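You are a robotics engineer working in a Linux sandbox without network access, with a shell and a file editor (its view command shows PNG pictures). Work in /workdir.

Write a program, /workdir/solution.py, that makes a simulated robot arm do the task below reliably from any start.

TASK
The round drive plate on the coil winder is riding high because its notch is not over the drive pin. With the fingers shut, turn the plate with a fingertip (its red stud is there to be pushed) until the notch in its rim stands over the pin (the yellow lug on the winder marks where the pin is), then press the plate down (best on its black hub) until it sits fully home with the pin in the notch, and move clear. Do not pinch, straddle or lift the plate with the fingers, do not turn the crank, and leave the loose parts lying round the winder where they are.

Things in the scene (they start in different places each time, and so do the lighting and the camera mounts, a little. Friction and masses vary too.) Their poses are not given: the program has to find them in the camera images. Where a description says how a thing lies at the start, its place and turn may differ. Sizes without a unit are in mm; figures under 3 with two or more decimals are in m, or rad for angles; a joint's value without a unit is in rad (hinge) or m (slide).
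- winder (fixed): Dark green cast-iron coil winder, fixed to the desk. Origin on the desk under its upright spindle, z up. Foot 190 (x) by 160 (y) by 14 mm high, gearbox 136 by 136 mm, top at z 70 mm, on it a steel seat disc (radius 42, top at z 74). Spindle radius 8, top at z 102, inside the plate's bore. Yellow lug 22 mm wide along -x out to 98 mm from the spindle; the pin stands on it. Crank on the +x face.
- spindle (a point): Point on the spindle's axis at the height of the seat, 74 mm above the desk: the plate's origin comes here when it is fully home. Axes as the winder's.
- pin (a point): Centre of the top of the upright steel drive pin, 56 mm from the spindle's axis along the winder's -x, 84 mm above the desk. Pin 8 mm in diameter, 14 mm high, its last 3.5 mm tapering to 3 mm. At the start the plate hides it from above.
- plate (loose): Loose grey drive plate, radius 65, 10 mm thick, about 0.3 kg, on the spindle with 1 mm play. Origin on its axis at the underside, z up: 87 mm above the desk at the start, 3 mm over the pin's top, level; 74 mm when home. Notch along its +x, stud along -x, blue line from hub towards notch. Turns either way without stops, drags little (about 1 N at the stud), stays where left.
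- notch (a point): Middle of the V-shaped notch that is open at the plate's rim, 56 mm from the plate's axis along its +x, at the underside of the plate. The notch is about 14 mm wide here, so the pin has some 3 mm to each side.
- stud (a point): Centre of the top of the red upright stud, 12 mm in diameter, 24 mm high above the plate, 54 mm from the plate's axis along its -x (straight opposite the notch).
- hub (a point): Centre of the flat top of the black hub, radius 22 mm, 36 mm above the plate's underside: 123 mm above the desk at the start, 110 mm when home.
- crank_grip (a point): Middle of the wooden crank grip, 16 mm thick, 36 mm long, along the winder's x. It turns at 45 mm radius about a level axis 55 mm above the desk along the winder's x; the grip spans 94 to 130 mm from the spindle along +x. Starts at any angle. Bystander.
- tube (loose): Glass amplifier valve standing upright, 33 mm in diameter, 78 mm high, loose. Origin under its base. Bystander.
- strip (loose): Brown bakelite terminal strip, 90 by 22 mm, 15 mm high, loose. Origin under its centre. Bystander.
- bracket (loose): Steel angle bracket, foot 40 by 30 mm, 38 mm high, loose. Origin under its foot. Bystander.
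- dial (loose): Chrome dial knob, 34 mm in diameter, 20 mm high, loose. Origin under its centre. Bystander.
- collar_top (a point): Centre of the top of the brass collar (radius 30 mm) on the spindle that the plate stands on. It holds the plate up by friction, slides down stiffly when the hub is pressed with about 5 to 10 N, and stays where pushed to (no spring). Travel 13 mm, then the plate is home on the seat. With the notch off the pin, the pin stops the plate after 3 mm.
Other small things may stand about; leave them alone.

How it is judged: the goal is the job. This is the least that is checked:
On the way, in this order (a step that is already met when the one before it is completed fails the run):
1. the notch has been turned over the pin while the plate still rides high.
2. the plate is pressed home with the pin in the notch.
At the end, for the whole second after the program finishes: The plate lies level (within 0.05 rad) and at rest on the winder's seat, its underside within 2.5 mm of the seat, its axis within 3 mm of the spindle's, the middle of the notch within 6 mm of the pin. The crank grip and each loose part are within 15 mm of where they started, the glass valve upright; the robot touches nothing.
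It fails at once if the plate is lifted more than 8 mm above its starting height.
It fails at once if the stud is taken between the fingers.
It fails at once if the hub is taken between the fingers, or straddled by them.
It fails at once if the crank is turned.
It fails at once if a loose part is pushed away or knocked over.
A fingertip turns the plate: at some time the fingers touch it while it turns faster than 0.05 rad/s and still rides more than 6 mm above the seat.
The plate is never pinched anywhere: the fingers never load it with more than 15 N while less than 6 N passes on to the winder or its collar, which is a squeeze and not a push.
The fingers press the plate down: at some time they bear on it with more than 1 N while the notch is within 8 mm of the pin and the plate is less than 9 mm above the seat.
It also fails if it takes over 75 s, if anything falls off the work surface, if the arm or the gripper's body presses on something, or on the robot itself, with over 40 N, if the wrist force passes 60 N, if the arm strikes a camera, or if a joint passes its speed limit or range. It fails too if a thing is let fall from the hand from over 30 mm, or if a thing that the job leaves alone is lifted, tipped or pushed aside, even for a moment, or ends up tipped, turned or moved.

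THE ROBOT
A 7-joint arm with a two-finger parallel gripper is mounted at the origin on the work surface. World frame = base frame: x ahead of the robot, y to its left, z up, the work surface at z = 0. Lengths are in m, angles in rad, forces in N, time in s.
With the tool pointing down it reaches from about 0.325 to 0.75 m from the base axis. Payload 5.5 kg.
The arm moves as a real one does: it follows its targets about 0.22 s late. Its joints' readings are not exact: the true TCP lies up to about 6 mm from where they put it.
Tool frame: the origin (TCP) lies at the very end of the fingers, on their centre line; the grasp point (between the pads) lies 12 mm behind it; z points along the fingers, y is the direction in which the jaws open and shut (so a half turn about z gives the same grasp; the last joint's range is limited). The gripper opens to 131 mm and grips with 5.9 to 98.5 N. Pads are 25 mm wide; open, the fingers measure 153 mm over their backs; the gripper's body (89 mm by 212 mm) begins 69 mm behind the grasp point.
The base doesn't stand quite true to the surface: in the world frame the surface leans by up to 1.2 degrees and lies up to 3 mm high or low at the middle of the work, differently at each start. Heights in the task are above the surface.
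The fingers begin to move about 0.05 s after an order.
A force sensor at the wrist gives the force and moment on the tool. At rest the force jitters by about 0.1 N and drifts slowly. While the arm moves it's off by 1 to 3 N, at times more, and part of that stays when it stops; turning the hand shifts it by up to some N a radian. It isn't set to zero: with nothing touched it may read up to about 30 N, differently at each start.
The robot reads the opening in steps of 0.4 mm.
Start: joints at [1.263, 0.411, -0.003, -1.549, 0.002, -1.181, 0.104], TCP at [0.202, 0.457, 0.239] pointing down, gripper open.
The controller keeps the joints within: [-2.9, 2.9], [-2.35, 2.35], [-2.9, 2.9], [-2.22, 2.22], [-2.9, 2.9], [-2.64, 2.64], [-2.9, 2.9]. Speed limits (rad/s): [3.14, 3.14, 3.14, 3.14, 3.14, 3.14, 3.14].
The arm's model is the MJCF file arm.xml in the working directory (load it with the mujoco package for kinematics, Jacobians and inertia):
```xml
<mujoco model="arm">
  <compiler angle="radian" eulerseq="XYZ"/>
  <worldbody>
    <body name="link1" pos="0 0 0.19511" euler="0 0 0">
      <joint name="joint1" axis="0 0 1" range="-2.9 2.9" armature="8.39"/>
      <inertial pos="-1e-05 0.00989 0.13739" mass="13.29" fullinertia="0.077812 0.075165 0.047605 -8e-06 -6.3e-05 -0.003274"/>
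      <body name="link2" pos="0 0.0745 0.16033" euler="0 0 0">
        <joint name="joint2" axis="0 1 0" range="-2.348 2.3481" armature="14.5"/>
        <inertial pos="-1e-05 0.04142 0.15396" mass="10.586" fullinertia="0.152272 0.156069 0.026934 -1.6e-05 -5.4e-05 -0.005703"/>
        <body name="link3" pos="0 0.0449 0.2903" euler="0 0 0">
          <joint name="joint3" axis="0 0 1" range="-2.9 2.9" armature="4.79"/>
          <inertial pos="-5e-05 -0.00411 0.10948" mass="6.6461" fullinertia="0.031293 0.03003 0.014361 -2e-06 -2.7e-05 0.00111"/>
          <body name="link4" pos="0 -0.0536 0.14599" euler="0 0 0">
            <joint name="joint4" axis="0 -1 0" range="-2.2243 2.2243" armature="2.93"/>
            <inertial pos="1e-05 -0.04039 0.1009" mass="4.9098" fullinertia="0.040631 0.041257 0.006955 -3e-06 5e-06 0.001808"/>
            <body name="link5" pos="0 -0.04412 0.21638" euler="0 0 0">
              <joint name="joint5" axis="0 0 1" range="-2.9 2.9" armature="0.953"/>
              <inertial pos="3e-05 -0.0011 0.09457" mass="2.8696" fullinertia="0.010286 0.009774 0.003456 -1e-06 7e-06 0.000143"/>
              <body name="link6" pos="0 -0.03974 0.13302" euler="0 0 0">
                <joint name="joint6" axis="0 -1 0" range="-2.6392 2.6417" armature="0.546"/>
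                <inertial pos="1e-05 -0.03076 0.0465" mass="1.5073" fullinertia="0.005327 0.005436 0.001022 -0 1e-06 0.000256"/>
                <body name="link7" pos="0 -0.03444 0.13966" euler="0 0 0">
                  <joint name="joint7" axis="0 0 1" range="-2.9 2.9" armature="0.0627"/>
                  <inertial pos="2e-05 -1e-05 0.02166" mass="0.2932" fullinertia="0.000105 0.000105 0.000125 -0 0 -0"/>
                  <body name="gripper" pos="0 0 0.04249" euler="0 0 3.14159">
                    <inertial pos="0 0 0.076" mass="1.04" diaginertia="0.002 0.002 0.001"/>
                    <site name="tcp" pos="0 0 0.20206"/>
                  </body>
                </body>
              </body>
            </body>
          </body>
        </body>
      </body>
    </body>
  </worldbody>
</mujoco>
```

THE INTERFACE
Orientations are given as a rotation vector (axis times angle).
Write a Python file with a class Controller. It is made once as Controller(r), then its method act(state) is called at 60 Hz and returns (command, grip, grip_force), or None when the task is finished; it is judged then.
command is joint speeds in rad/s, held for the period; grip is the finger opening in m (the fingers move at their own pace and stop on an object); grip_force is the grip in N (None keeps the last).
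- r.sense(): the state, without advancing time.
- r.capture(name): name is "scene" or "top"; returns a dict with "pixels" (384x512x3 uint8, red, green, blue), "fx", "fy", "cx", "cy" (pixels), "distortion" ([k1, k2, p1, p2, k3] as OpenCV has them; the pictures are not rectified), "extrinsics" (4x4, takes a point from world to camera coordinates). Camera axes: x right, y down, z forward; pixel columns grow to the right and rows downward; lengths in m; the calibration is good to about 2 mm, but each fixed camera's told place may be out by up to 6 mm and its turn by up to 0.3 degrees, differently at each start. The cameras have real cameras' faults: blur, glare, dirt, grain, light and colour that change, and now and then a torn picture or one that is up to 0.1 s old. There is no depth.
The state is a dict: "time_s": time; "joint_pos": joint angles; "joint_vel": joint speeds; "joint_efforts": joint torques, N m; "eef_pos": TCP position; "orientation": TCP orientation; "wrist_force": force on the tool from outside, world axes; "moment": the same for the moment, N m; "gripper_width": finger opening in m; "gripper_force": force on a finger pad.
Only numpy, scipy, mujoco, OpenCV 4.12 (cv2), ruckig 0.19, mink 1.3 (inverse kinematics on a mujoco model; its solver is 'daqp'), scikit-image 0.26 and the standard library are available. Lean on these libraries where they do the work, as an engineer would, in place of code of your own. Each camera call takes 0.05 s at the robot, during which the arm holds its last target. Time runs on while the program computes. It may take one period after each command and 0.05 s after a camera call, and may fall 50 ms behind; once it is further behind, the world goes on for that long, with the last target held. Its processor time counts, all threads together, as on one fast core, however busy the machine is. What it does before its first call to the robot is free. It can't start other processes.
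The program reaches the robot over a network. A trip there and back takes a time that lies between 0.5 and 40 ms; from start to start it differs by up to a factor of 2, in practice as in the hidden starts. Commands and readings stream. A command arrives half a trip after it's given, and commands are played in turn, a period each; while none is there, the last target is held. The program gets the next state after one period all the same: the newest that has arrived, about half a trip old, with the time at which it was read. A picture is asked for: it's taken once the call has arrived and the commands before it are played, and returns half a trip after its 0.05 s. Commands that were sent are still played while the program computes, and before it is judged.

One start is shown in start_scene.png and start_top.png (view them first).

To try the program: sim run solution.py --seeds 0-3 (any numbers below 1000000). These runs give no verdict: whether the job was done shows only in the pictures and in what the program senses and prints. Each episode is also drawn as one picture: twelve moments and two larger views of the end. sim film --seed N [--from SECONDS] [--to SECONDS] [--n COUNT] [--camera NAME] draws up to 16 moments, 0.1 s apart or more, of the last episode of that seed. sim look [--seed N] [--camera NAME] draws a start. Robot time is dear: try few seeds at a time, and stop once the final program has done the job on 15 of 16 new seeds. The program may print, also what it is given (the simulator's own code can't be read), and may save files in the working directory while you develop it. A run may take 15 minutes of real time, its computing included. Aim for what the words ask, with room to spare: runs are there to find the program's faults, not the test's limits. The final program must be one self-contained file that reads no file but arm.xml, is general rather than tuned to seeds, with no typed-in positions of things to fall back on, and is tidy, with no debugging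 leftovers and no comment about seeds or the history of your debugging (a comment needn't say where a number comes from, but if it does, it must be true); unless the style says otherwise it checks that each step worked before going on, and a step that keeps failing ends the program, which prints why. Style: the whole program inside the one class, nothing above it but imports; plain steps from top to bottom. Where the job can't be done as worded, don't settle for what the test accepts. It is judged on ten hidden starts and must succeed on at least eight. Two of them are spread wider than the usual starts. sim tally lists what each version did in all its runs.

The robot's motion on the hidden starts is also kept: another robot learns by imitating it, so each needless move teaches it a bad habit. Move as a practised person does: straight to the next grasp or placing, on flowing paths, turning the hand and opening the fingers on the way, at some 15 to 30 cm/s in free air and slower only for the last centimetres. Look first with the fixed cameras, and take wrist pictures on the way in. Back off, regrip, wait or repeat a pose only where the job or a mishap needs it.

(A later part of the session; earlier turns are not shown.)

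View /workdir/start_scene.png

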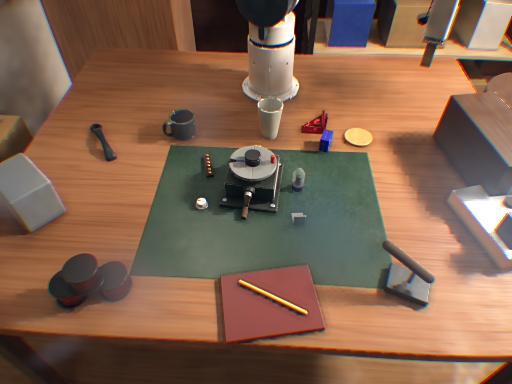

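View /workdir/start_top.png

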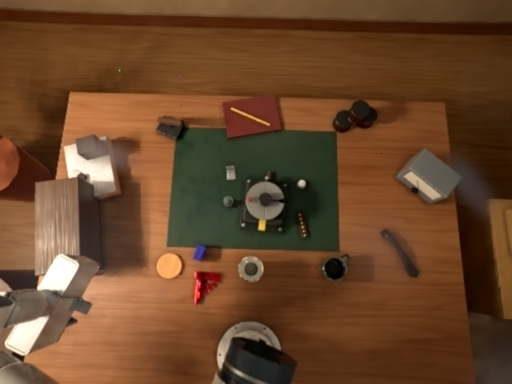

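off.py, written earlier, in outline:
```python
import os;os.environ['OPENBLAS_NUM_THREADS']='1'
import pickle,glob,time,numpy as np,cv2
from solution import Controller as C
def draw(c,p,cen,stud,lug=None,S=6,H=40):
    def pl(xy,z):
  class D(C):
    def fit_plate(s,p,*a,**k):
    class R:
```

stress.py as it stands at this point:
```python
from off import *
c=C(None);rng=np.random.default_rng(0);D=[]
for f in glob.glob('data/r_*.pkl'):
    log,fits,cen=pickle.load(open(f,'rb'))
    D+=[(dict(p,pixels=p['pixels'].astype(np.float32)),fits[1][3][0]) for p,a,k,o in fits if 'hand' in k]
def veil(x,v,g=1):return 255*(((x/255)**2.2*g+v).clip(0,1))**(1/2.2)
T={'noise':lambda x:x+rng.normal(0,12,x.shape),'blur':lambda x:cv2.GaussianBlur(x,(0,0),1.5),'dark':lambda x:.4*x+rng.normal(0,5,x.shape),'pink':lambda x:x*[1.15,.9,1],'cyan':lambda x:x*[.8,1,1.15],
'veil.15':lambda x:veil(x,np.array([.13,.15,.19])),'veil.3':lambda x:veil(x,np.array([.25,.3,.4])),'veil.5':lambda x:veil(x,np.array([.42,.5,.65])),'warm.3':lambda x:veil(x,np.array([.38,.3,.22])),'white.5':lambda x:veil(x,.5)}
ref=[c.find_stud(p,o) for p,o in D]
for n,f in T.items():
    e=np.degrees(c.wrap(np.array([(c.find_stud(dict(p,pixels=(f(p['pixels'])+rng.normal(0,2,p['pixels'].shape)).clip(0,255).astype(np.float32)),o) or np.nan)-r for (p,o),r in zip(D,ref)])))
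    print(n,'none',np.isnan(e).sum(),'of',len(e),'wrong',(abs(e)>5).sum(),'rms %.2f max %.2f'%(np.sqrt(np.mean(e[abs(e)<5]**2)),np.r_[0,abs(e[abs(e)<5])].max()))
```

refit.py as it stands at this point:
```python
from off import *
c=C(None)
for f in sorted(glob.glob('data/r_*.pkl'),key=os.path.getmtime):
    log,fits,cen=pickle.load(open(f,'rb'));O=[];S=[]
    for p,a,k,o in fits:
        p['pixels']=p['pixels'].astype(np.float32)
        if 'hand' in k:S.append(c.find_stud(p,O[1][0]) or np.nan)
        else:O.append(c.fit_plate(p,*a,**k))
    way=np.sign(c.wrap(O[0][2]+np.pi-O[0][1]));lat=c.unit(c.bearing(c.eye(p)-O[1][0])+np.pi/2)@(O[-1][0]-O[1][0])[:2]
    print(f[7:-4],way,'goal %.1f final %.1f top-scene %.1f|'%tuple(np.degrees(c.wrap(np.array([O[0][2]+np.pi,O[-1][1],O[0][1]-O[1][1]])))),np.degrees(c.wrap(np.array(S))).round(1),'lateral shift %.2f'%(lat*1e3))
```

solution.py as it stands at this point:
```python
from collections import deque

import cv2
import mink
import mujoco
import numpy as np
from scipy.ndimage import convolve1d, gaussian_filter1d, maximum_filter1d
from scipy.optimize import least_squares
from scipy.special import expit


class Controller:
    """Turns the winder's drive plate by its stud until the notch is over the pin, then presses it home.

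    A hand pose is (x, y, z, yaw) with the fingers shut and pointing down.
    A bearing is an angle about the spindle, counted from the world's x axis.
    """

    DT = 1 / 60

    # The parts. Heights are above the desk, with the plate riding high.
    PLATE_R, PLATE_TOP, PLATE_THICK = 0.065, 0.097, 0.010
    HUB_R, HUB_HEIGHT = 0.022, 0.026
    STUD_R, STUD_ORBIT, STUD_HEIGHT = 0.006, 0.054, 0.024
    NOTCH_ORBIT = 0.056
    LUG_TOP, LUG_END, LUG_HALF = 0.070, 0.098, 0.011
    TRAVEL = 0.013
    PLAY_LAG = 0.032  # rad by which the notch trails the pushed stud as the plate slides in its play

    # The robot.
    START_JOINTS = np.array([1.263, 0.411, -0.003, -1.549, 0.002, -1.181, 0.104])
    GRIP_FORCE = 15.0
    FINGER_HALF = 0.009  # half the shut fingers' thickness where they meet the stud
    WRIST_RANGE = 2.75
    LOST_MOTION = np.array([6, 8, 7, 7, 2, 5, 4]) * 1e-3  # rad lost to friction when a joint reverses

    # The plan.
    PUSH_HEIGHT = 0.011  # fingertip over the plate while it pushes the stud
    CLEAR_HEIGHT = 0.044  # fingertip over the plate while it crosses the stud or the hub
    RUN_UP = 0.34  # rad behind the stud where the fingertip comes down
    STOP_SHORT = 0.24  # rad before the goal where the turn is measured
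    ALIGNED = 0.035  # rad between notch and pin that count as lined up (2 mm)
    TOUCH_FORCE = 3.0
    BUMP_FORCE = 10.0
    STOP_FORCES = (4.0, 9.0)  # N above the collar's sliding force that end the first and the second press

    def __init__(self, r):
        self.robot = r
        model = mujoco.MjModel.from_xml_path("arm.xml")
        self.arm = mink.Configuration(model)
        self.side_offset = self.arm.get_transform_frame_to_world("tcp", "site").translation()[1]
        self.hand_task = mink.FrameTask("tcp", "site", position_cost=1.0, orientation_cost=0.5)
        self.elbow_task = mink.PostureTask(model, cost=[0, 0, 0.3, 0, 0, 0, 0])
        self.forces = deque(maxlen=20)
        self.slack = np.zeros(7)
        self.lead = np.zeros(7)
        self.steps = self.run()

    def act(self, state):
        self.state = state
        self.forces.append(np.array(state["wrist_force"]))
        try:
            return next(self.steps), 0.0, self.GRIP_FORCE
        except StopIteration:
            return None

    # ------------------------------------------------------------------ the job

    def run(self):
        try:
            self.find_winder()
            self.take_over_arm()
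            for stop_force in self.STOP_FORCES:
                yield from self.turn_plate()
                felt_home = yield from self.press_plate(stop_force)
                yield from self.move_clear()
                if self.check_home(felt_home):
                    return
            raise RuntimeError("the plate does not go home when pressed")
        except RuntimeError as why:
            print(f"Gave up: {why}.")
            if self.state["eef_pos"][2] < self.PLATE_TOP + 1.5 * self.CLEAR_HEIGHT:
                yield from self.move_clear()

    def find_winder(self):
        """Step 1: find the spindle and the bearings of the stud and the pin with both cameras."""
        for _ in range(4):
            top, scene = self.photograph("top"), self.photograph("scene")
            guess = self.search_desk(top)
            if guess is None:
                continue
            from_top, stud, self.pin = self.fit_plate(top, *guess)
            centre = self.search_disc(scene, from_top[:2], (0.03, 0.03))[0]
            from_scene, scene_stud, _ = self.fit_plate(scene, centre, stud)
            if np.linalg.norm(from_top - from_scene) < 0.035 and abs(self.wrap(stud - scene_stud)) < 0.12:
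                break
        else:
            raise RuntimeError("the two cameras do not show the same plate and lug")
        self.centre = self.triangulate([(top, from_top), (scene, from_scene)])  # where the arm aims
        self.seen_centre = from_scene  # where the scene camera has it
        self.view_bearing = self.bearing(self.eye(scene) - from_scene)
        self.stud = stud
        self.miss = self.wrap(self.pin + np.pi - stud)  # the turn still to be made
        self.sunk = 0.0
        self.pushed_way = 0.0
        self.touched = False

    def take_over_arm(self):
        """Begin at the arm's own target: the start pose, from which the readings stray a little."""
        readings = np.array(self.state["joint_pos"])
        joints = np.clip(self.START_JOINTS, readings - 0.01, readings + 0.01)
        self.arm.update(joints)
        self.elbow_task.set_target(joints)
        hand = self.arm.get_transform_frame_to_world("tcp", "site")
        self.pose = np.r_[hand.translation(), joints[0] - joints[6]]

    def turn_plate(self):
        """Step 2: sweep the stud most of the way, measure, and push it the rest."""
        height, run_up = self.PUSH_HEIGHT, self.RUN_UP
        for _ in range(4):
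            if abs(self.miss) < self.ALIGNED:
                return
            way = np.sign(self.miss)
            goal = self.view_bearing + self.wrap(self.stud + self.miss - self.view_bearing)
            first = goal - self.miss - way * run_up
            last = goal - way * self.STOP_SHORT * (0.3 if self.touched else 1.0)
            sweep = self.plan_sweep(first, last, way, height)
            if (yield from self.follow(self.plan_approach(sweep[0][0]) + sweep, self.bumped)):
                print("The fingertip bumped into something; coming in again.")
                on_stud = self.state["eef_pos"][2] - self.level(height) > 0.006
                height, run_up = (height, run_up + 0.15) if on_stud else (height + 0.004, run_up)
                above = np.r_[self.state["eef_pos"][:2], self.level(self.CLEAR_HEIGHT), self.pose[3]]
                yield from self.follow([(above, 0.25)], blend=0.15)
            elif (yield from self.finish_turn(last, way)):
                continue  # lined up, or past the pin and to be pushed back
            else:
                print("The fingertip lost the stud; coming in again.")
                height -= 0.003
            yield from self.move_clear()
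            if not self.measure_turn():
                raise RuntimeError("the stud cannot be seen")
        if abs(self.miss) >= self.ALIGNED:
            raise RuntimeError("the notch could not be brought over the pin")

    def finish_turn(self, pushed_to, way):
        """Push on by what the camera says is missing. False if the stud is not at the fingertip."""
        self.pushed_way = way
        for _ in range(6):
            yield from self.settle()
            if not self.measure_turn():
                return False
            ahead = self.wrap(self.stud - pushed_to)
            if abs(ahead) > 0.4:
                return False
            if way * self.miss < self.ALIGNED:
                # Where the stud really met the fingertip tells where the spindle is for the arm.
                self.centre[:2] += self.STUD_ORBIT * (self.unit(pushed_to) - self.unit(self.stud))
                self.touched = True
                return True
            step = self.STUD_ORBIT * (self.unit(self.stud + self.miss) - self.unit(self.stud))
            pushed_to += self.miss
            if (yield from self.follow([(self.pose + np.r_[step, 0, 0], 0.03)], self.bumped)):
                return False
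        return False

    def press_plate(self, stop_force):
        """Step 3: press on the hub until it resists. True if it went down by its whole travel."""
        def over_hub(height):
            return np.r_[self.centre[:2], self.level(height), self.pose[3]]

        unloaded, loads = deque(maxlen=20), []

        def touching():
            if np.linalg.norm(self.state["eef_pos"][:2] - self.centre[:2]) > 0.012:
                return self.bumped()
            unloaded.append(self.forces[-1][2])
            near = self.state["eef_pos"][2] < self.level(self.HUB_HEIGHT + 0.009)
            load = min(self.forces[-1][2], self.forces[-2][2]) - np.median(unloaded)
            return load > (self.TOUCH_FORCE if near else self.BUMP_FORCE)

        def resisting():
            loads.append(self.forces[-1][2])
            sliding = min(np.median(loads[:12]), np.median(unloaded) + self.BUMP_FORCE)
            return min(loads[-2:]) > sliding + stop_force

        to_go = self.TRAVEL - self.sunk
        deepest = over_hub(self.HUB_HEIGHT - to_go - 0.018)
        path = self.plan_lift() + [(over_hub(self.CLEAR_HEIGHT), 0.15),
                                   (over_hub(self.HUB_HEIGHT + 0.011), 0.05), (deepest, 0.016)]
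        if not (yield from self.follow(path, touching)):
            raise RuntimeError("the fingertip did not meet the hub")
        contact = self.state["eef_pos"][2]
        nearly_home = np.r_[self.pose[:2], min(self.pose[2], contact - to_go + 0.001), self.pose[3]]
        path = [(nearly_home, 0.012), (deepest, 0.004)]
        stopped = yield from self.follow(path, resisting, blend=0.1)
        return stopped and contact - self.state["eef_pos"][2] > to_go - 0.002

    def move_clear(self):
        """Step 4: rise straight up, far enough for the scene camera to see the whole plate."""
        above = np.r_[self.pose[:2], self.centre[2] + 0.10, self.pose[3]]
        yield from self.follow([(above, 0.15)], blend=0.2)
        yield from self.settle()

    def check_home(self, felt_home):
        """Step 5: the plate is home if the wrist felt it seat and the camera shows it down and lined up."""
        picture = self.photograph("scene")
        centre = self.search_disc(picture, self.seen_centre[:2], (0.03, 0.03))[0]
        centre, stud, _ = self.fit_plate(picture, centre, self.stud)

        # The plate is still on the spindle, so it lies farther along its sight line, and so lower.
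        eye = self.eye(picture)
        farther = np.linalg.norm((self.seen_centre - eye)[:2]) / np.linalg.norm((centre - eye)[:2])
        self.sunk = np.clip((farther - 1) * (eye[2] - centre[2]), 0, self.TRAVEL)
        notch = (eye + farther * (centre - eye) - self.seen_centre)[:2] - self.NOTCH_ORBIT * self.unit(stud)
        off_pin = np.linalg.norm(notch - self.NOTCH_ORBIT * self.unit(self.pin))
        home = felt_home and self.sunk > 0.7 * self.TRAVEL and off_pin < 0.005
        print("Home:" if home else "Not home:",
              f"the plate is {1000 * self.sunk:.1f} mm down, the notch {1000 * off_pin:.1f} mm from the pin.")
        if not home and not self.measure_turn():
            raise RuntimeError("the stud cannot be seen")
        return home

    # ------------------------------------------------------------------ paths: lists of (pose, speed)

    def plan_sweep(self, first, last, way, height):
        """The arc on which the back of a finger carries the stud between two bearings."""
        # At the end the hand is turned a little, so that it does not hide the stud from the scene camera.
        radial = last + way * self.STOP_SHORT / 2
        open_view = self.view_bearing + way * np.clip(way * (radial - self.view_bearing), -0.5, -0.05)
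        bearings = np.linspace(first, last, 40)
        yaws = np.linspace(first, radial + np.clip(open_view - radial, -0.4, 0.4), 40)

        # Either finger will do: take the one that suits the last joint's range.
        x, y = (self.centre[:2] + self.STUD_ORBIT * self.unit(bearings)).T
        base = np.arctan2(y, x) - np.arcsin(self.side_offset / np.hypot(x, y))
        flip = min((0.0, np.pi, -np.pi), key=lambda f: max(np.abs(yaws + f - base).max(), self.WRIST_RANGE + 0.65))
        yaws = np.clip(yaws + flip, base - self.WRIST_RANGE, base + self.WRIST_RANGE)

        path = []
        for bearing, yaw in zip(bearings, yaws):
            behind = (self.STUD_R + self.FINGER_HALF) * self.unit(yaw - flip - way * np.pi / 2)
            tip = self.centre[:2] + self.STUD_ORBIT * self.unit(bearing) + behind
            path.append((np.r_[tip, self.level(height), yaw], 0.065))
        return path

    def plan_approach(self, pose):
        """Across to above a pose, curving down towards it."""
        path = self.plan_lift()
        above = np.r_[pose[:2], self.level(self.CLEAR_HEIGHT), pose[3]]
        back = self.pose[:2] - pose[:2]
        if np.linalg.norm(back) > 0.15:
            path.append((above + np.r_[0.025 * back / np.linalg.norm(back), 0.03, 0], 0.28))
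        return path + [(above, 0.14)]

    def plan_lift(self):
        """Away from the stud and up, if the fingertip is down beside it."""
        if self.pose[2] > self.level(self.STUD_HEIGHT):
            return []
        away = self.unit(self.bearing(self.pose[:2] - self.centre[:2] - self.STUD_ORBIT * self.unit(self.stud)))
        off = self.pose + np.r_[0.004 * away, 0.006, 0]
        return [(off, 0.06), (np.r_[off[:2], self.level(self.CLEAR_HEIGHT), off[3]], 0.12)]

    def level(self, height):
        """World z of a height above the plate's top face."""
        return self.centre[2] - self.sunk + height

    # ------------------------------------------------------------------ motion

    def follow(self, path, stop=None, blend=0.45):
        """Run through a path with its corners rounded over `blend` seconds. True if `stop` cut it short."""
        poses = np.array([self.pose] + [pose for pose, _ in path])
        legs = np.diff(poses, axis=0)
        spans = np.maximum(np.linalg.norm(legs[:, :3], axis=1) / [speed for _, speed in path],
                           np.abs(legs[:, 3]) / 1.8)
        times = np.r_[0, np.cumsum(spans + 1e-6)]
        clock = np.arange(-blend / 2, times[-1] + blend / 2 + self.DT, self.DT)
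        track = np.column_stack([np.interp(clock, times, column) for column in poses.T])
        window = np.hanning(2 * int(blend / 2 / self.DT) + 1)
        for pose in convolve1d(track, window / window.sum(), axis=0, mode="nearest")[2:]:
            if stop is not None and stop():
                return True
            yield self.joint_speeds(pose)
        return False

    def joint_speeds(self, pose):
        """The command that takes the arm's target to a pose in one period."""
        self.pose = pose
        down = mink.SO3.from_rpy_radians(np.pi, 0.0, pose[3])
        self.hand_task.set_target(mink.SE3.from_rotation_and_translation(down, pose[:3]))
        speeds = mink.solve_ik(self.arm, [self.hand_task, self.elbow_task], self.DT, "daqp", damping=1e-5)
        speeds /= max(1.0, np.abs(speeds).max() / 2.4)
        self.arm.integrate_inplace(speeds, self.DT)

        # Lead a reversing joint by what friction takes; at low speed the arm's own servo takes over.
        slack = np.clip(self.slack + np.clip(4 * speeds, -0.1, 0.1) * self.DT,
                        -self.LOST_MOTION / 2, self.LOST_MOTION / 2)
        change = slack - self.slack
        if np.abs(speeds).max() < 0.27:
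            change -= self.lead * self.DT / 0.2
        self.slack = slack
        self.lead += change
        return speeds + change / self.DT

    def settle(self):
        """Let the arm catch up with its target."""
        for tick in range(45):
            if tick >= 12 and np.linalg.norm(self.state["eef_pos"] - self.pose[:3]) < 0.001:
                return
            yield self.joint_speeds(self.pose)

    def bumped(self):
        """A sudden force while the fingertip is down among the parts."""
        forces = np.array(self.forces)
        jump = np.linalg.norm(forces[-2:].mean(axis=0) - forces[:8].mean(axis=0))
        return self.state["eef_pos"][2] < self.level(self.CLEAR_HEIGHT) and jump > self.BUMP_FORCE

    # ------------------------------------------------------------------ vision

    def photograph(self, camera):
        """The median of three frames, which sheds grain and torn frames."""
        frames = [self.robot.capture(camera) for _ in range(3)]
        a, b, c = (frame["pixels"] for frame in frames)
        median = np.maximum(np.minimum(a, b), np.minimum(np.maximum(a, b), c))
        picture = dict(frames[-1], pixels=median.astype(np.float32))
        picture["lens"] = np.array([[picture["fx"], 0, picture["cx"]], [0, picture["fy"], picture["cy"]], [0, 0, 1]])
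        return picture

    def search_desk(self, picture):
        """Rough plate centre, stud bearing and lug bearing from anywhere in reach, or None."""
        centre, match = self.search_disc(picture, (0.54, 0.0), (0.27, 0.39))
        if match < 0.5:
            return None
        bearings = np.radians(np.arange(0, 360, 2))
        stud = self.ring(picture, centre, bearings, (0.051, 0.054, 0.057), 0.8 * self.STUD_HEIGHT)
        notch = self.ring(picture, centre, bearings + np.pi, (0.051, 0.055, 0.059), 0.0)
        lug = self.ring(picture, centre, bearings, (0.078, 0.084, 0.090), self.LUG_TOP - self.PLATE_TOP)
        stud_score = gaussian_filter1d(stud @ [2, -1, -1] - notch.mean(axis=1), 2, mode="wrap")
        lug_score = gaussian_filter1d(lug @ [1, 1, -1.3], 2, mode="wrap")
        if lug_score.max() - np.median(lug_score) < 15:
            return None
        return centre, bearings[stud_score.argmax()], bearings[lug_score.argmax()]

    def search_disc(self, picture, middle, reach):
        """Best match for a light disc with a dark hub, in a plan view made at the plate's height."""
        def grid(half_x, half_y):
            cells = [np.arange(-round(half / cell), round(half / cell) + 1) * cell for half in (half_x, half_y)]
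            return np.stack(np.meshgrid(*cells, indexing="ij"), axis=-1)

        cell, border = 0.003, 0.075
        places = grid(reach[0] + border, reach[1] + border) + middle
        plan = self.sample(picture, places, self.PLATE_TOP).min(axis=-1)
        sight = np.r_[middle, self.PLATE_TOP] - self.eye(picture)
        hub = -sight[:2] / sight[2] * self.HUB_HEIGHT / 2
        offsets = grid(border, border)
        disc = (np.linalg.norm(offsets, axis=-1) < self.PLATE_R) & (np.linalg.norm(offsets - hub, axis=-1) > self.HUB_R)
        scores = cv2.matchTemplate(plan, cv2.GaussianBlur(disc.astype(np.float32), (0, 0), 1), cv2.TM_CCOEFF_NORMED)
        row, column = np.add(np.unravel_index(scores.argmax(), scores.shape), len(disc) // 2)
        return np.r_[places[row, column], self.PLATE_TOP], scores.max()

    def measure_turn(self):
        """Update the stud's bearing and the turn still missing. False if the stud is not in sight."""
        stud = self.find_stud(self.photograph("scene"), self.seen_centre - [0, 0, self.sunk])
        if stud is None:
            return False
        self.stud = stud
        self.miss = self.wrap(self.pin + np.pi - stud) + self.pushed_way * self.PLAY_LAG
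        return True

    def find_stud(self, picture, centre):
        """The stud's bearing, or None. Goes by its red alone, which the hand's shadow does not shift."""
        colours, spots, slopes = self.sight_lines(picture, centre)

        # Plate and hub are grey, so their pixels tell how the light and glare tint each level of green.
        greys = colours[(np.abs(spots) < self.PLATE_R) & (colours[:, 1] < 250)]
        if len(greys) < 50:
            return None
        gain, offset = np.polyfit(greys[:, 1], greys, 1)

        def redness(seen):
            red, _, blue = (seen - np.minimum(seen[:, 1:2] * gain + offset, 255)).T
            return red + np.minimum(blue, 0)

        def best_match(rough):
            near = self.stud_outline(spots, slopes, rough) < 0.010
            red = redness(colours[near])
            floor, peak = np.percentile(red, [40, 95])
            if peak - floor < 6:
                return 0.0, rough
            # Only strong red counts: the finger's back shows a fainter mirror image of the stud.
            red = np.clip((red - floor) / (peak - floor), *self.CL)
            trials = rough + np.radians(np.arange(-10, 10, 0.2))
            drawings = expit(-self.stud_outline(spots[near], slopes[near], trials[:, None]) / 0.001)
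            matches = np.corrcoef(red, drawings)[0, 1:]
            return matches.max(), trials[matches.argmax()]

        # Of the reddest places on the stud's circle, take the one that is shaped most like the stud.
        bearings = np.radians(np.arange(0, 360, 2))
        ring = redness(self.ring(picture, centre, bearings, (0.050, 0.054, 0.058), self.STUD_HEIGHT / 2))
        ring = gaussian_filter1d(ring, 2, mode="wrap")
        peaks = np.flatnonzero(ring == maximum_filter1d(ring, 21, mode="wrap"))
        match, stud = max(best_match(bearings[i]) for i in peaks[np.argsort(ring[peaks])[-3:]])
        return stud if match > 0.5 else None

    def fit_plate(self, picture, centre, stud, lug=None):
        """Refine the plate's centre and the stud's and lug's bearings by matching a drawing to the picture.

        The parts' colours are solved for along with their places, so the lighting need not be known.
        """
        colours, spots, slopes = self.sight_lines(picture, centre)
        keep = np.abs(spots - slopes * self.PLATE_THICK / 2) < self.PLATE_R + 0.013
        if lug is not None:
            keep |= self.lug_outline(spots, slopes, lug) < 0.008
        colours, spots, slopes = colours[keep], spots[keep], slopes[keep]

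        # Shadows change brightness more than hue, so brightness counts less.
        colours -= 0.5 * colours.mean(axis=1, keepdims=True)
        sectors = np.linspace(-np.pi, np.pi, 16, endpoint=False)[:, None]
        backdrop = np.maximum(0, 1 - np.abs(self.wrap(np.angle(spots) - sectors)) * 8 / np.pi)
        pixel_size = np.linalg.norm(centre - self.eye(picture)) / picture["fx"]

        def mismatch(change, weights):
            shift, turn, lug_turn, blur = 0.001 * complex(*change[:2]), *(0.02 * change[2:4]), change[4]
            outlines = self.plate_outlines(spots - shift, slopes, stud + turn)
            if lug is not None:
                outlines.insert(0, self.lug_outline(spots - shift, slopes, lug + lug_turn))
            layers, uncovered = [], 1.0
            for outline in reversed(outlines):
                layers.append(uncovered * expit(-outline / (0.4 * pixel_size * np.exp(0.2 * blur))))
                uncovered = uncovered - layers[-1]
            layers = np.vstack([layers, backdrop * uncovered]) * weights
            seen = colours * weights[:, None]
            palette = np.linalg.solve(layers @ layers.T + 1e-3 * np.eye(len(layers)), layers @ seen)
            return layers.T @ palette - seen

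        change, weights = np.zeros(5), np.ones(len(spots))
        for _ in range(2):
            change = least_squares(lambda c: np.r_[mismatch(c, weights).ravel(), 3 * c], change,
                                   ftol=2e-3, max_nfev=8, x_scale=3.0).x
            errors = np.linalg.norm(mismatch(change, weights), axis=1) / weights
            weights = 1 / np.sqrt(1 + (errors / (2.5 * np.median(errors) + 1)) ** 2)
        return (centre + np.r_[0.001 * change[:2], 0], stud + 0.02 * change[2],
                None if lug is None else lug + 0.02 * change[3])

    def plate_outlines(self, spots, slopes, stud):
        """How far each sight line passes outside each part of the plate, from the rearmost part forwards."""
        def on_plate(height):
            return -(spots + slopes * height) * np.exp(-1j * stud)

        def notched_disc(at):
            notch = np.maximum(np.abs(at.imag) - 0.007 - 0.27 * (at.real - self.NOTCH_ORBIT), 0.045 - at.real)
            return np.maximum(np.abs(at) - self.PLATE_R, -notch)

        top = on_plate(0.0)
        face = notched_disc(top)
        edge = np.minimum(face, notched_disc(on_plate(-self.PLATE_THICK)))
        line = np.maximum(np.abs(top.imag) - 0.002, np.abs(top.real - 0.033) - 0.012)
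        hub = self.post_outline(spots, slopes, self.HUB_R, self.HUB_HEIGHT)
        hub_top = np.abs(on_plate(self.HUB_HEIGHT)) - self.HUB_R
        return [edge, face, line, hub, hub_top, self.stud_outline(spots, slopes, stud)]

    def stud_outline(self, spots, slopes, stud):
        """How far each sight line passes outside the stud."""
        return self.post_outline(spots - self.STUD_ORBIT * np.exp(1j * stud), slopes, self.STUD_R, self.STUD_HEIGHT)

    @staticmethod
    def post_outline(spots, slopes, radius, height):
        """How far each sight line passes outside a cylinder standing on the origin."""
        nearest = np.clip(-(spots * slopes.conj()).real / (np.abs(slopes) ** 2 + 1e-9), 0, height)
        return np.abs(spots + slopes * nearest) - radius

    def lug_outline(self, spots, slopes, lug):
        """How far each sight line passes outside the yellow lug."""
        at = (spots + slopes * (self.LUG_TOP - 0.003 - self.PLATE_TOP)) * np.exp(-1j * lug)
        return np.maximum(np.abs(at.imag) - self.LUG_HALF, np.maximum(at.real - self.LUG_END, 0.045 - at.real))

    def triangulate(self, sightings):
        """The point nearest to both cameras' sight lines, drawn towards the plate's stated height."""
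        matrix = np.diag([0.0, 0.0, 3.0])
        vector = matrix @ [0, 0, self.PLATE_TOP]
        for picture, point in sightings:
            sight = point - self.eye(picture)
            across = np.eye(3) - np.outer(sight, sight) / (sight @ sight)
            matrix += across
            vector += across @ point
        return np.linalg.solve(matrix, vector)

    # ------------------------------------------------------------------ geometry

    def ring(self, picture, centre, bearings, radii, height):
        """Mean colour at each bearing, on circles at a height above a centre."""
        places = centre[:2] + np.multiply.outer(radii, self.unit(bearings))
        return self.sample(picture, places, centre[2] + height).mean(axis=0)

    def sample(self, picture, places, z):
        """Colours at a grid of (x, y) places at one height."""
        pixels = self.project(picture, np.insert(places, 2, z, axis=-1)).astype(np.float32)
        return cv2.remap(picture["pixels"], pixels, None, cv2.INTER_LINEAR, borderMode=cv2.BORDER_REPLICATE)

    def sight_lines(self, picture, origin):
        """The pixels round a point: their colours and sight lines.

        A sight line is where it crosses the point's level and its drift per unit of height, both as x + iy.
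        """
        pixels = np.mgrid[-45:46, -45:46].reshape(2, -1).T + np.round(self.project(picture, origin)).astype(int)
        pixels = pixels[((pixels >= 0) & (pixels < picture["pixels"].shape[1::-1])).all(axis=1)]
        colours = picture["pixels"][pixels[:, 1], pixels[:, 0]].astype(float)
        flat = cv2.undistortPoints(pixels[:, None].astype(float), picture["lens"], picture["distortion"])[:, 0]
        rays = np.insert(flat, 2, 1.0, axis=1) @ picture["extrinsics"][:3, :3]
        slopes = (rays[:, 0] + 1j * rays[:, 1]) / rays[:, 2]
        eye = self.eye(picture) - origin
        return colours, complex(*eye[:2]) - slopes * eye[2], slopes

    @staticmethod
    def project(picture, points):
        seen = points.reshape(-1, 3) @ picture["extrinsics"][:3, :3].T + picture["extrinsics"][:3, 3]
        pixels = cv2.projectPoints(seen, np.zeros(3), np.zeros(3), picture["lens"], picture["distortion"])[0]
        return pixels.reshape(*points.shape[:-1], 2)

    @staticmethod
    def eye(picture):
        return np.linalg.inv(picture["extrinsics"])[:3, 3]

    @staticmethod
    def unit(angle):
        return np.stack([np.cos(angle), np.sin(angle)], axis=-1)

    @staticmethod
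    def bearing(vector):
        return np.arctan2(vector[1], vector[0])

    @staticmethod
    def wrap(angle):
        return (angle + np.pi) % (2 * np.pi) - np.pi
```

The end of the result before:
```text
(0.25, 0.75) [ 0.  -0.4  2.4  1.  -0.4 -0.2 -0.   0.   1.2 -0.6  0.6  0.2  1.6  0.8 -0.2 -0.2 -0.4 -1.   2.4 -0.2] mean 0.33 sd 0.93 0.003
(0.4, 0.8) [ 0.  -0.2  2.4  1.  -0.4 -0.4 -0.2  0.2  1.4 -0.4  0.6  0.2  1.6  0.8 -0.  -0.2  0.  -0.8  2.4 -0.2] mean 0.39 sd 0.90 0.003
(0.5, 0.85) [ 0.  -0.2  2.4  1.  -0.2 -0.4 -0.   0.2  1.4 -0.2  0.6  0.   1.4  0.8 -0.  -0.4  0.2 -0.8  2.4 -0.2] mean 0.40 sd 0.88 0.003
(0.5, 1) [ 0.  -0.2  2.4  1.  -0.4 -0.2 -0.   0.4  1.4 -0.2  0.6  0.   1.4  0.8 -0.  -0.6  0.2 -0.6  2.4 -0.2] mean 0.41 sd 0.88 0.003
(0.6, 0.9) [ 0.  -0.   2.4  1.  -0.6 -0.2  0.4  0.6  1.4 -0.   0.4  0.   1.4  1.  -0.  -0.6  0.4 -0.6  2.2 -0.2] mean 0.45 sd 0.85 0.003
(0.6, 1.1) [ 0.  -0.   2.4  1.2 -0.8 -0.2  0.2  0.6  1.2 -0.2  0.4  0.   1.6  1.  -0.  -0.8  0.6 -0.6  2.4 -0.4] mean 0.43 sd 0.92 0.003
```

```bash
cd /workdir; sed -i 's/\*self.CL)/0.5, 0.9)/; s/off_pin < 0.005/off_pin < 0.006/; s/The fingertip lost the stud; coming in again./The stud is not seen at the fingertip; rising to look./' solution.py; python3 stress.py; awk 'length>120' solution.py; sim run solution.py --seeds 6000-6007 | grep -v -e drawn -e printed:
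```

```text
seed 6000: ran (14.23 s, 0.07 s of it while the program computed)
  peaks (forces smoothed over 0.04 s; joint_speed as a share of its limit): {'wrist_N': 14.75, 'joint_speed': 0.45}
    Home: the plate is 12.2 mm down, the notch 1.9 mm from the pin.
seed 6001: ran (13.0 s)
  peaks (forces smoothed over 0.04 s; joint_speed as a share of its limit): {'wrist_N': 14.46, 'joint_speed': 0.43}
    Home: the plate is 11.7 mm down, the notch 2.4 mm from the pin.
seed 6002: ran (13.12 s, 0.05 s of it while the program computed)
  peaks (forces smoothed over 0.04 s; joint_speed as a share of its limit): {'wrist_N': 15.56, 'joint_speed': 0.38}
    Home: the plate is 12.4 mm down, the notch 1.9 mm from the pin.
seed 6003: ran (13.72 s, 0.06 s of it while the program computed)
  peaks (forces smoothed over 0.04 s; joint_speed as a share of its limit): {'wrist_N': 15.65, 'joint_speed': 0.49}
    Home: the plate is 12.9 mm down, the notch 1.5 mm from the pin.
seed 6004: ran (12.79 s, 0.05 s of it while the program computed)
  peaks (forces smoothed over 0.04 s; joint_speed as a share of its limit): {'wrist_N': 12.45, 'joint_speed': 0.38}
    Home: the plate is 11.4 mm down, the notch 2.0 mm from the pin.
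seed 6005: ran (14.0 s, 0.05 s of it while the program computed)
  peaks (forces smoothed over 0.04 s; joint_speed as a share of its limit): {'wrist_N': 15.51, 'joint_speed': 0.37}
    Home: the plate is 13.0 mm down, the notch 0.3 mm from the pin.
seed 6006: ran (12.56 s)
  peaks (forces smoothed over 0.04 s; joint_speed as a share of its limit): {'wrist_N': 16.04, 'joint_speed': 0.37}
    Home: the plate is 11.0 mm down, the notch 1.6 mm from the pin.
seed 6007: ran (13.36 s)
  peaks (forces smoothed over 0.04 s; joint_speed as a share of its limit): {'wrist_N': 15.39, 'joint_speed': 0.37}
    Home: the plate is 11.5 mm down, the notch 0.2 mm from the pin.
8 run
Traceback (most recent call last):
  File "/workdir/stress.py", line 11, in <module>
    e=np.degrees(c.wrap(np.array([(c.find_stud(dict(p,pixels=(f(p['pixels'])+rng.normal(0,2,p['pixels'].shape)).clip(0,255).astype(np.float32)),o) or np.nan)-r for (p,o),r in zip(D,ref)])))
                                  ~~~~~~~~~~~~~~~~~~~~~~~~~~~~~~~~~~~~~~~~~~~~~~~~~~~~~~~~~~~~~~~~~~~~~~~~~~~~~~~~~~~~~~~~~~~~~~~~~~~~~~~~~~~~~~~~~~~~~~~~~~~^~
TypeError: unsupported operand type(s) for -: 'float' and 'NoneType'
```

```bash
cd /workdir; sed -i 's/,fits\[1\]\[3\]\[0\]) for/,a[0]) for/' stress.py; python3 stress.py
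```

```text
Traceback (most recent call last):
  File "/workdir/stress.py", line 11, in <module>
    e=np.degrees(c.wrap(np.array([(c.find_stud(dict(p,pixels=(f(p['pixels'])+rng.normal(0,2,p['pixels'].shape)).clip(0,255).astype(np.float32)),o) or np.nan)-r for (p,o),r in zip(D,ref)])))
                                  ~~~~~~~~~~~~~~~~~~~~~~~~~~~~~~~~~~~~~~~~~~~~~~~~~~~~~~~~~~~~~~~~~~~~~~~~~~~~~~~~~~~~~~~~~~~~~~~~~~~~~~~~~~~~~~~~~~~~~~~~~~~^~
TypeError: unsupported operand type(s) for -: 'float' and 'NoneType'
```

```bash
cd /workdir; cat > dbg.py <<'E'
from off import *
src=open('solution.py').read().replace("match, stud = max(best_match(bearings[i]) for i in peaks[np.argsort(ring[peaks])[-3:]])","return sorted((*best_match(bearings[i]),ring[i]) for i in peaks[np.argsort(ring[peaks])[-3:]])[::-1]").replace("0.5, 0.9)","*self.CL)")
g={};exec(src,g);c=g['Controller'](None)
for f in sorted(glob.glob('data/r_*.pkl')):
    for p,a,k,o in pickle.load(open(f,'rb'))[1]:
        if 'hand' in k:
            p['pixels']=p['pixels'].astype(np.float32);s='';m=1
            for c.CL in[(.5,.9),(.35,.8),(.25,.75)]:
                r=c.find_stud(p,a[0]);m=min(m,r[0][0]-r[1][0]);s+=' | '+' '.join('%.2f@%.0f(%.0f)'%(x,np.degrees(c.wrap(y)),z) for x,y,z in r[:2])
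            if m<.4:print(f[7:-4],'%.0f'%np.degrees(c.wrap(o[1])),s)
E
python3 dbg.py
```

```text
-0.0021 -4  | 0.61@-3(54) 0.30@-91(2) | 0.74@-3(54) 0.38@-84(2) | 0.81@-3(54) 0.43@-84(2)
-0.0134 -31  | 0.62@-32(63) 0.27@105(5) | 0.74@-32(63) 0.27@106(5) | 0.79@-31(63) 0.26@107(5)
-0.0134 -26  | 0.46@-26(50) 0.20@108(4) | 0.60@-26(50) 0.19@107(4) | 0.68@-26(50) 0.18@106(4)
-0.0180 -13  | 0.78@-13(72) 0.50@-84(1) | 0.85@-13(72) 0.53@-84(1) | 0.88@-13(72) 0.55@-84(1)
-0.0243 -11  | 0.60@-12(24) 0.31@-146(7) | 0.65@-11(24) 0.32@-146(7) | 0.71@-11(24) 0.33@-146(7)
-0.0243 -3  | 0.69@-3(43) 0.31@-166(10) | 0.77@-3(43) 0.26@-165(10) | 0.81@-3(43) 0.23@-164(10)
-0.0514 0  | 0.65@-31(10) 0.48@150(11) | 0.72@-31(10) 0.48@150(11) | 0.77@-31(10) 0.45@150(11)
-0.0697 -30  | 0.79@-29(100) 0.41@-125(3) | 0.84@-30(100) 0.47@-124(3) | 0.88@-29(100) 0.50@-123(3)
-0.0697 -24  | 0.77@-24(103) 0.49@101(4) | 0.84@-24(103) 0.51@101(4) | 0.88@-24(103) 0.49@101(4)
0.0022 21  | 0.85@21(76) 0.46@-119(7) | 0.91@21(76) 0.48@-118(7) | 0.92@21(76) 0.50@-118(7)
```

```bash
cd /workdir; python3 - <<'E'
s=open('solution.py').read()
def rep(a,b):
    global s
    assert s.count(a)==1,a
    s=s.replace(a,b)
rep("            # Only strong red counts: the finger's back shows a fainter mirror image of the stud.\n","")
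rep("0.5, 0.9)","0.25, 0.75)  # lit and shaded sides count alike")
rep('''ring == maximum_filter1d(ring, 21, mode="wrap"))''','''(ring == maximum_filter1d(ring, 21, mode="wrap")) & (ring > 0.4 * ring.max()))''')
rep("max(best_match(bearings[i]) for i in peaks[np.argsort(ring[peaks])[-3:]])","max(map(best_match, bearings[peaks]), default=(0.0, None))")
open('solution.py','w').write(s)
E
python3 stress.py && sim run solution.py --seeds 7000-7007 | grep -v -e drawn -e printed:
```

```text
noise none 3 of 47 wrong 0 rms 0.42 max 1.20
blur none 0 of 47 wrong 0 rms 0.31 max 0.80
dark none 5 of 47 wrong 0 rms 0.40 max 0.80
pink none 0 of 47 wrong 0 rms 0.20 max 0.60
cyan none 0 of 47 wrong 0 rms 0.19 max 0.60
veil.15 none 0 of 47 wrong 0 rms 0.46 max 1.20
veil.3 none 1 of 47 wrong 0 rms 0.51 max 1.40
veil.5 none 3 of 47 wrong 0 rms 0.56 max 1.20
warm.3 none 2 of 47 wrong 1 rms 0.61 max 1.80
white.5 none 4 of 47 wrong 0 rms 0.61 max 1.20
seed 7000: ran (14.47 s)
  peaks (forces smoothed over 0.04 s; joint_speed as a share of its limit): {'wrist_N': 15.17, 'joint_speed': 0.46}
    Home: the plate is 11.9 mm down, the notch 2.1 mm from the pin.
seed 7001: ran (13.12 s, 0.06 s of it while the program computed)
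  peaks (forces smoothed over 0.04 s; joint_speed as a share of its limit): {'wrist_N': 16.27, 'joint_speed': 0.38}
    Home: the plate is 12.3 mm down, the notch 2.4 mm from the pin.
seed 7002: ran (14.74 s, 0.07 s of it while the program computed)
  peaks (forces smoothed over 0.04 s; joint_speed as a share of its limit): {'wrist_N': 13.36, 'joint_speed': 0.42}
    Home: the plate is 11.2 mm down, the notch 1.7 mm from the pin.
seed 7003: ran (12.74 s, 0.06 s of it while the program computed)
  peaks (forces smoothed over 0.04 s; joint_speed as a share of its limit): {'wrist_N': 13.9, 'joint_speed': 0.43}
    Home: the plate is 12.4 mm down, the notch 1.4 mm from the pin.
seed 7004: ran (14.27 s)
  peaks (forces smoothed over 0.04 s; joint_speed as a share of its limit): {'wrist_N': 15.12, 'joint_speed': 0.43}
    Home: the plate is 11.6 mm down, the notch 2.1 mm from the pin.
seed 7005: ran (12.52 s)
  peaks (forces smoothed over 0.04 s; joint_speed as a share of its limit): {'wrist_N': 15.22, 'joint_speed': 0.41}
    Home: the plate is 11.5 mm down, the notch 1.5 mm from the pin.
seed 7006: ran (18.13 s)
  peaks (forces smoothed over 0.04 s; joint_speed as a share of its limit): {'wrist_N': 17.25, 'joint_speed': 0.52}
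    Home: the plate is 13.0 mm down, the notch 1.3 mm from the pin.
seed 7007: ran (14.12 s)
  peaks (forces smoothed over 0.04 s; joint_speed as a share of its limit): {'wrist_N': 15.34, 'joint_speed': 0.53}
    Home: the plate is 13.0 mm down, the notch 4.2 mm from the pin.
8 run
```

```bash
cd /workdir; sim run solution.py --seeds 7008-7015 | grep -v -e drawn -e printed:; sim film --seed 7006 --from 6 --to 14 --n 16 --camera scene | tee o.txt; cp $(grep -o '/workdir/pics/[^ ]*png' o.txt) f.png; python3 - <<'E'
import cv2,glob,numpy as np
ims=[cv2.resize(cv2.imread(sorted(glob.glob(f'pics/film_*_{s}.png'))[0])[820:970,790:1030],None,fx=2,fy=2,interpolation=cv2.INTER_CUBIC) for s in range(7000,7016)]
cv2.imwrite('v.png',np.vstack([np.hstack(ims[i:i+4]) for i in range(0,16,4)]))
E
sim tally | tail -20
```

View /workdir/v.png

View /workdir/f.png

```text
seed 7008: ran (12.52 s, 0.05 s of it while the program computed)
  peaks (forces smoothed over 0.04 s; joint_speed as a share of its limit): {'wrist_N': 14.84, 'joint_speed': 0.4}
    Home: the plate is 12.5 mm down, the notch 2.9 mm from the pin.
seed 7009: ran (13.72 s, 0.06 s of it while the program computed)
  peaks (forces smoothed over 0.04 s; joint_speed as a share of its limit): {'wrist_N': 13.22, 'joint_speed': 0.38}
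    Home: the plate is 13.0 mm down, the notch 0.1 mm from the pin.
seed 7010: ran (13.3 s)
  peaks (forces smoothed over 0.04 s; joint_speed as a share of its limit): {'wrist_N': 15.01, 'joint_speed': 0.38}
    Home: the plate is 12.8 mm down, the notch 2.3 mm from the pin.
seed 7011: ran (13.33 s, 0.06 s of it while the program computed)
  peaks (forces smoothed over 0.04 s; joint_speed as a share of its limit): {'wrist_N': 13.1, 'joint_speed': 0.36}
    Home: the plate is 11.5 mm down, the notch 2.2 mm from the pin.
seed 7012: ran (12.15 s)
  peaks (forces smoothed over 0.04 s; joint_speed as a share of its limit): {'wrist_N': 15.7, 'joint_speed': 0.41}
    Home: the plate is 13.0 mm down, the notch 0.8 mm from the pin.
seed 7013: ran (12.02 s)
  peaks (forces smoothed over 0.04 s; joint_speed as a share of its limit): {'wrist_N': 14.59, 'joint_speed': 0.33}
    Home: the plate is 12.0 mm down, the notch 3.6 mm from the pin.
seed 7014: ran (13.68 s, 0.06 s of it while the program computed)
  peaks (forces smoothed over 0.04 s; joint_speed as a share of its limit): {'wrist_N': 14.14, 'joint_speed': 0.38}
    Home: the plate is 12.2 mm down, the notch 0.4 mm from the pin.
seed 7015: ran (14.42 s, 0.05 s of it while the program computed)
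  peaks (forces smoothed over 0.04 s; joint_speed as a share of its limit): {'wrist_N': 16.31, 'joint_speed': 0.62}
    Home: the plate is 12.1 mm down, the notch 2.6 mm from the pin.
8 run
picture: /workdir/pics/part_0_7006.png
versions 1-1: 4 runs
version 2, probe.py: 1 runs, on seeds 3; peak wrist force 1 N, highest fall 0 mm, largest shift of a thing to be left alone 0 mm
version 3, dev.py: 2 runs, on seeds 0-1; peak wrist force 34 N, highest fall 0 mm, largest shift of a thing to be left alone 0 mm
version 4, dev.py: 4 runs, on seeds 2-3,11,18; peak wrist force 17 N, highest fall 0 mm, largest shift of a thing to be left alone 0 mm
version 5, dev.py: 6 runs, on seeds 30-35; peak wrist force 18 N, highest fall 0 mm, largest shift of a thing to be left alone 0 mm
version 6, dev.py: 3 runs, on seeds 119,123,128; peak wrist force 18 N, highest fall 0 mm, largest shift of a thing to be left alone 0 mm
version 7, fault1.py: 1 runs, on seeds 40; peak wrist force 16 N, highest fall 0 mm, largest shift of a thing to be left alone 0 mm
version 8, fault2.py: 1 runs, on seeds 41; peak wrist force 29 N, highest fall 0 mm, largest shift of a thing to be left alone 0 mm
version 9, fault2.py: 1 runs, on seeds 41; peak wrist force 21 N, highest fall 0 mm, largest shift of a thing to be left alone 0 mm
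version 10, solution.py: 8 runs, on seeds 5000-5007; peak wrist force 17 N, highest fall 0 mm, largest shift of a thing to be left alone 0 mm
version 11, dev.py: 3 runs, on seeds 5000-5001,5005; peak wrist force 17 N, highest fall 0 mm, largest shift of a thing to be left alone 0 mm
version 12, solution.py: 8 runs, on seeds 6000-6007; peak wrist force 16 N, highest fall 0 mm, largest shift of a thing to be left alone 0 mm
version 13, solution.py as it stands: 16 runs, on seeds 7000-7015; peak wrist force 17 N, highest fall 0 mm, largest shift of a thing to be left alone 0 mm
```

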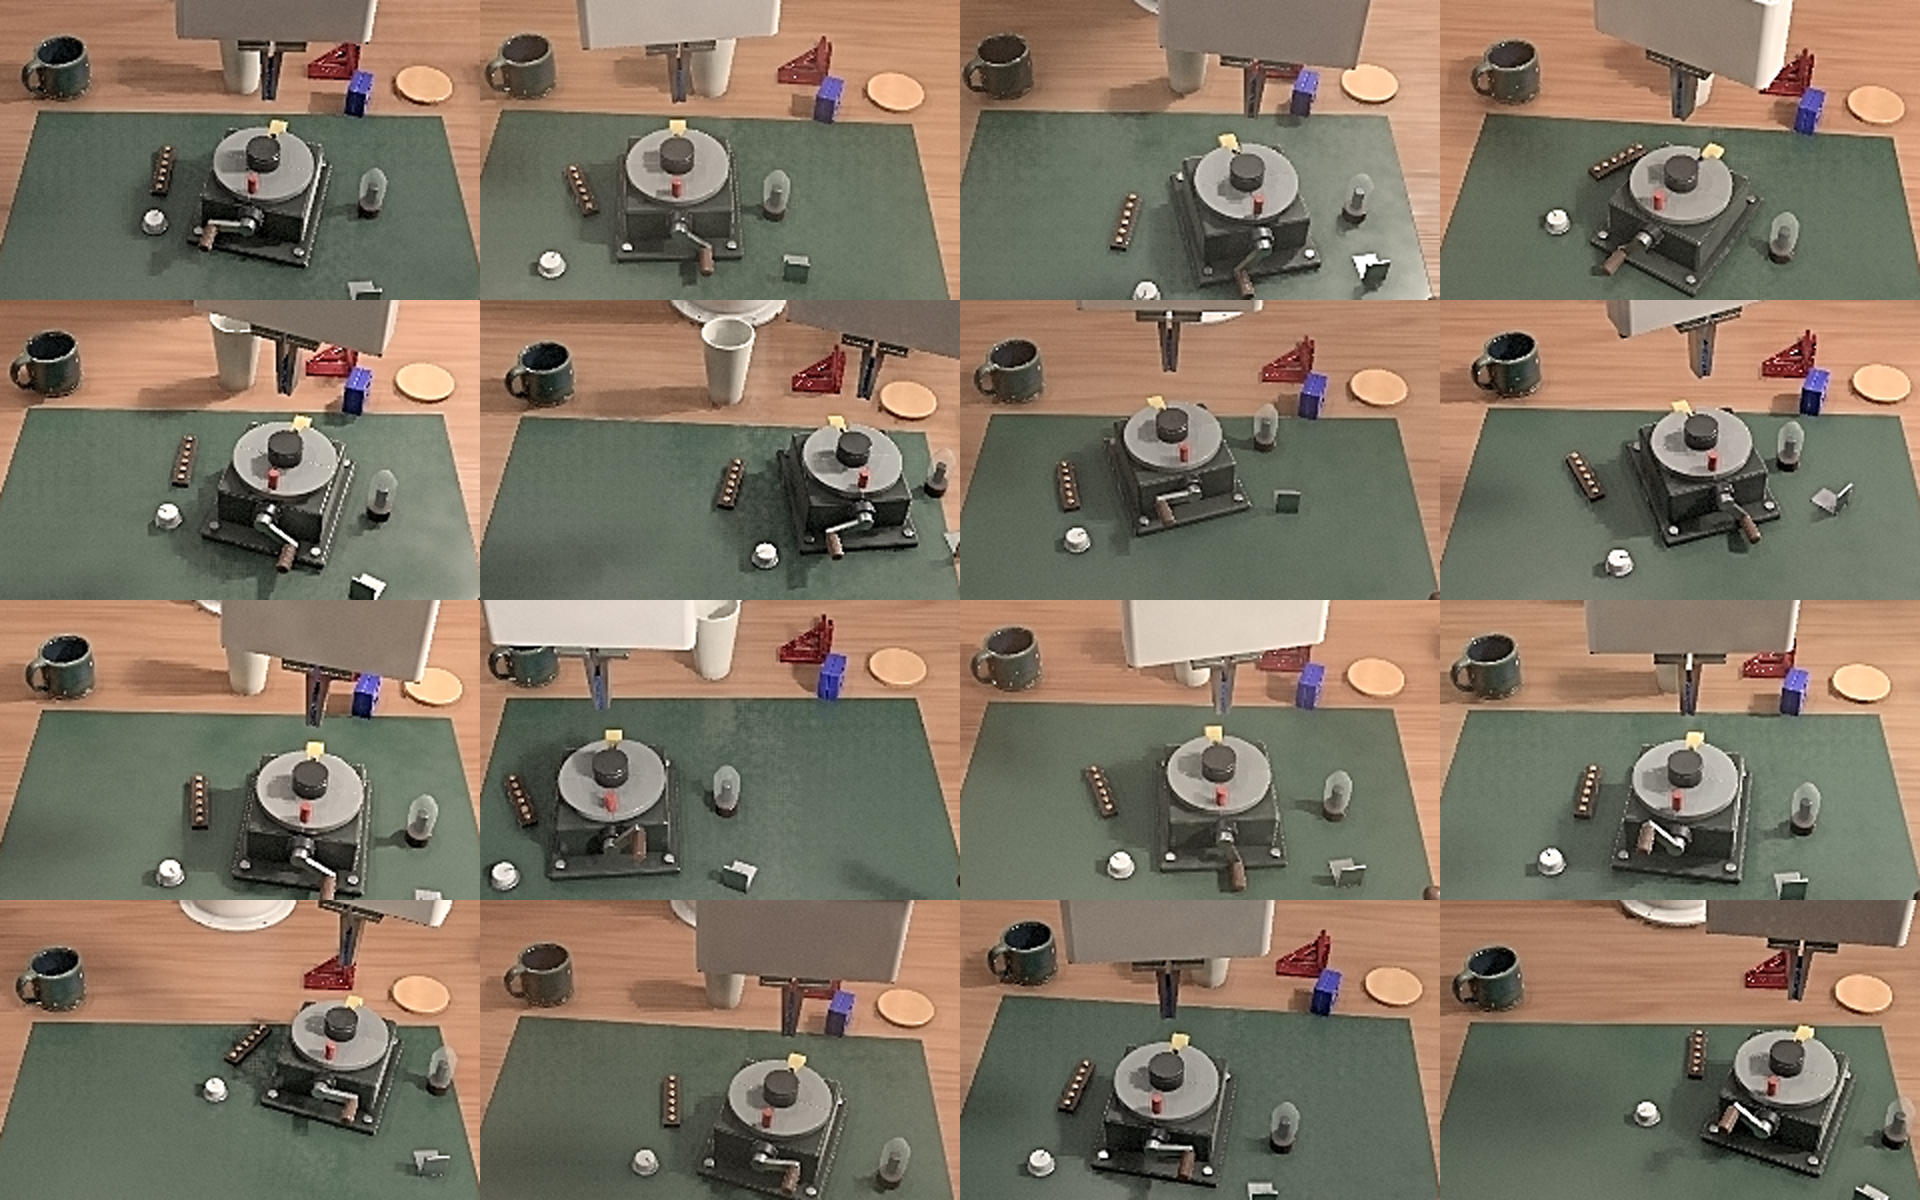

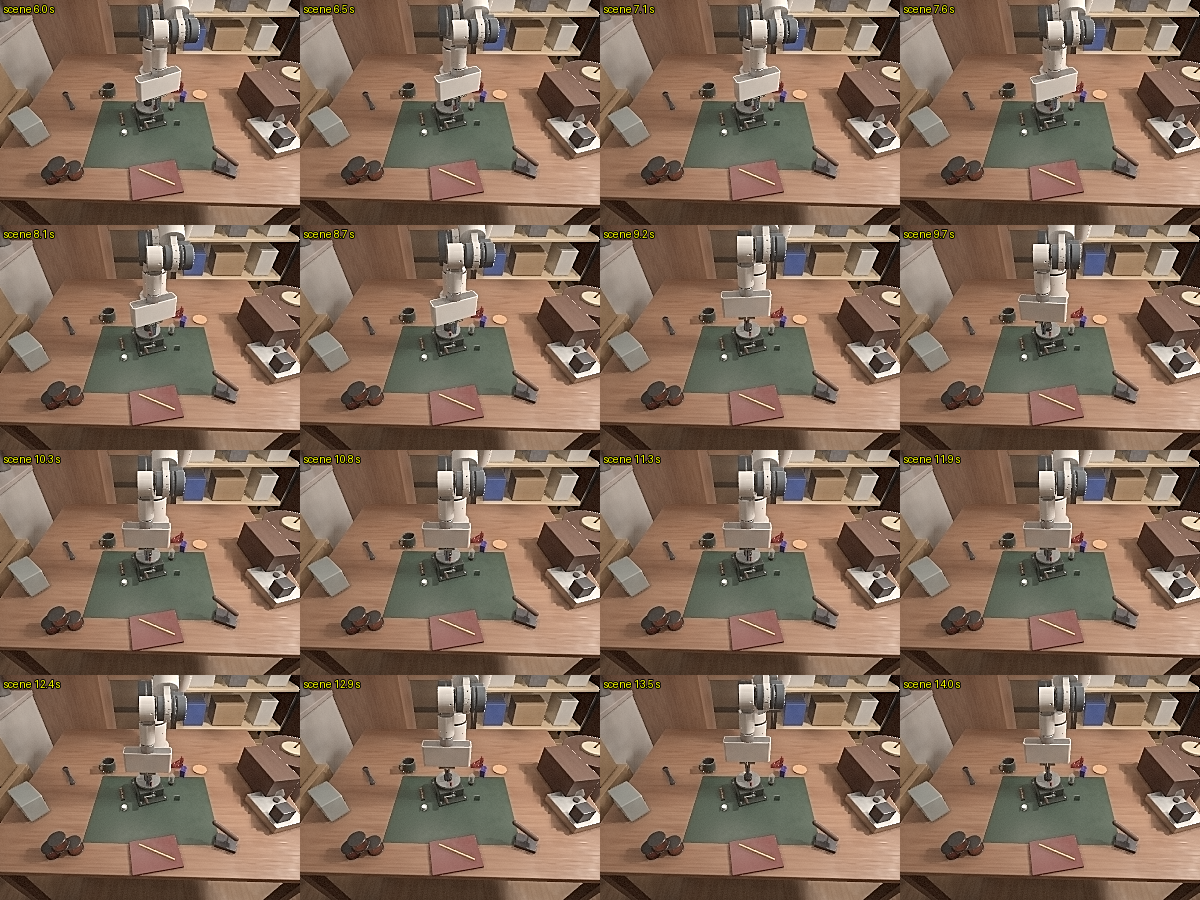

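```bash
cd /workdir; mkdir -p scratch; mv grab.py view.py probe.py ident.py off.py show.py dev.py jerr.py refit.py old1.py old2.py truth.py stress.py fault1.py fault2.py wide.py cmp.py dbg.py tail.txt tail2.txt l.txt f.txt o.txt v.png v2.png v3.png f.png data scratch/; ls; grep -nE "seed|pickle|open\(|self\.CL\b" solution.py; sim tally | tail -1
```

```text
arm.xml
pics
scratch
solution.py
start_scene.png
start_top.png
version 13, solution.py as it stands: 16 runs, on seeds 7000-7015; peak wrist force 17 N, highest fall 0 mm, largest shift of a thing to be left alone 0 mm
```

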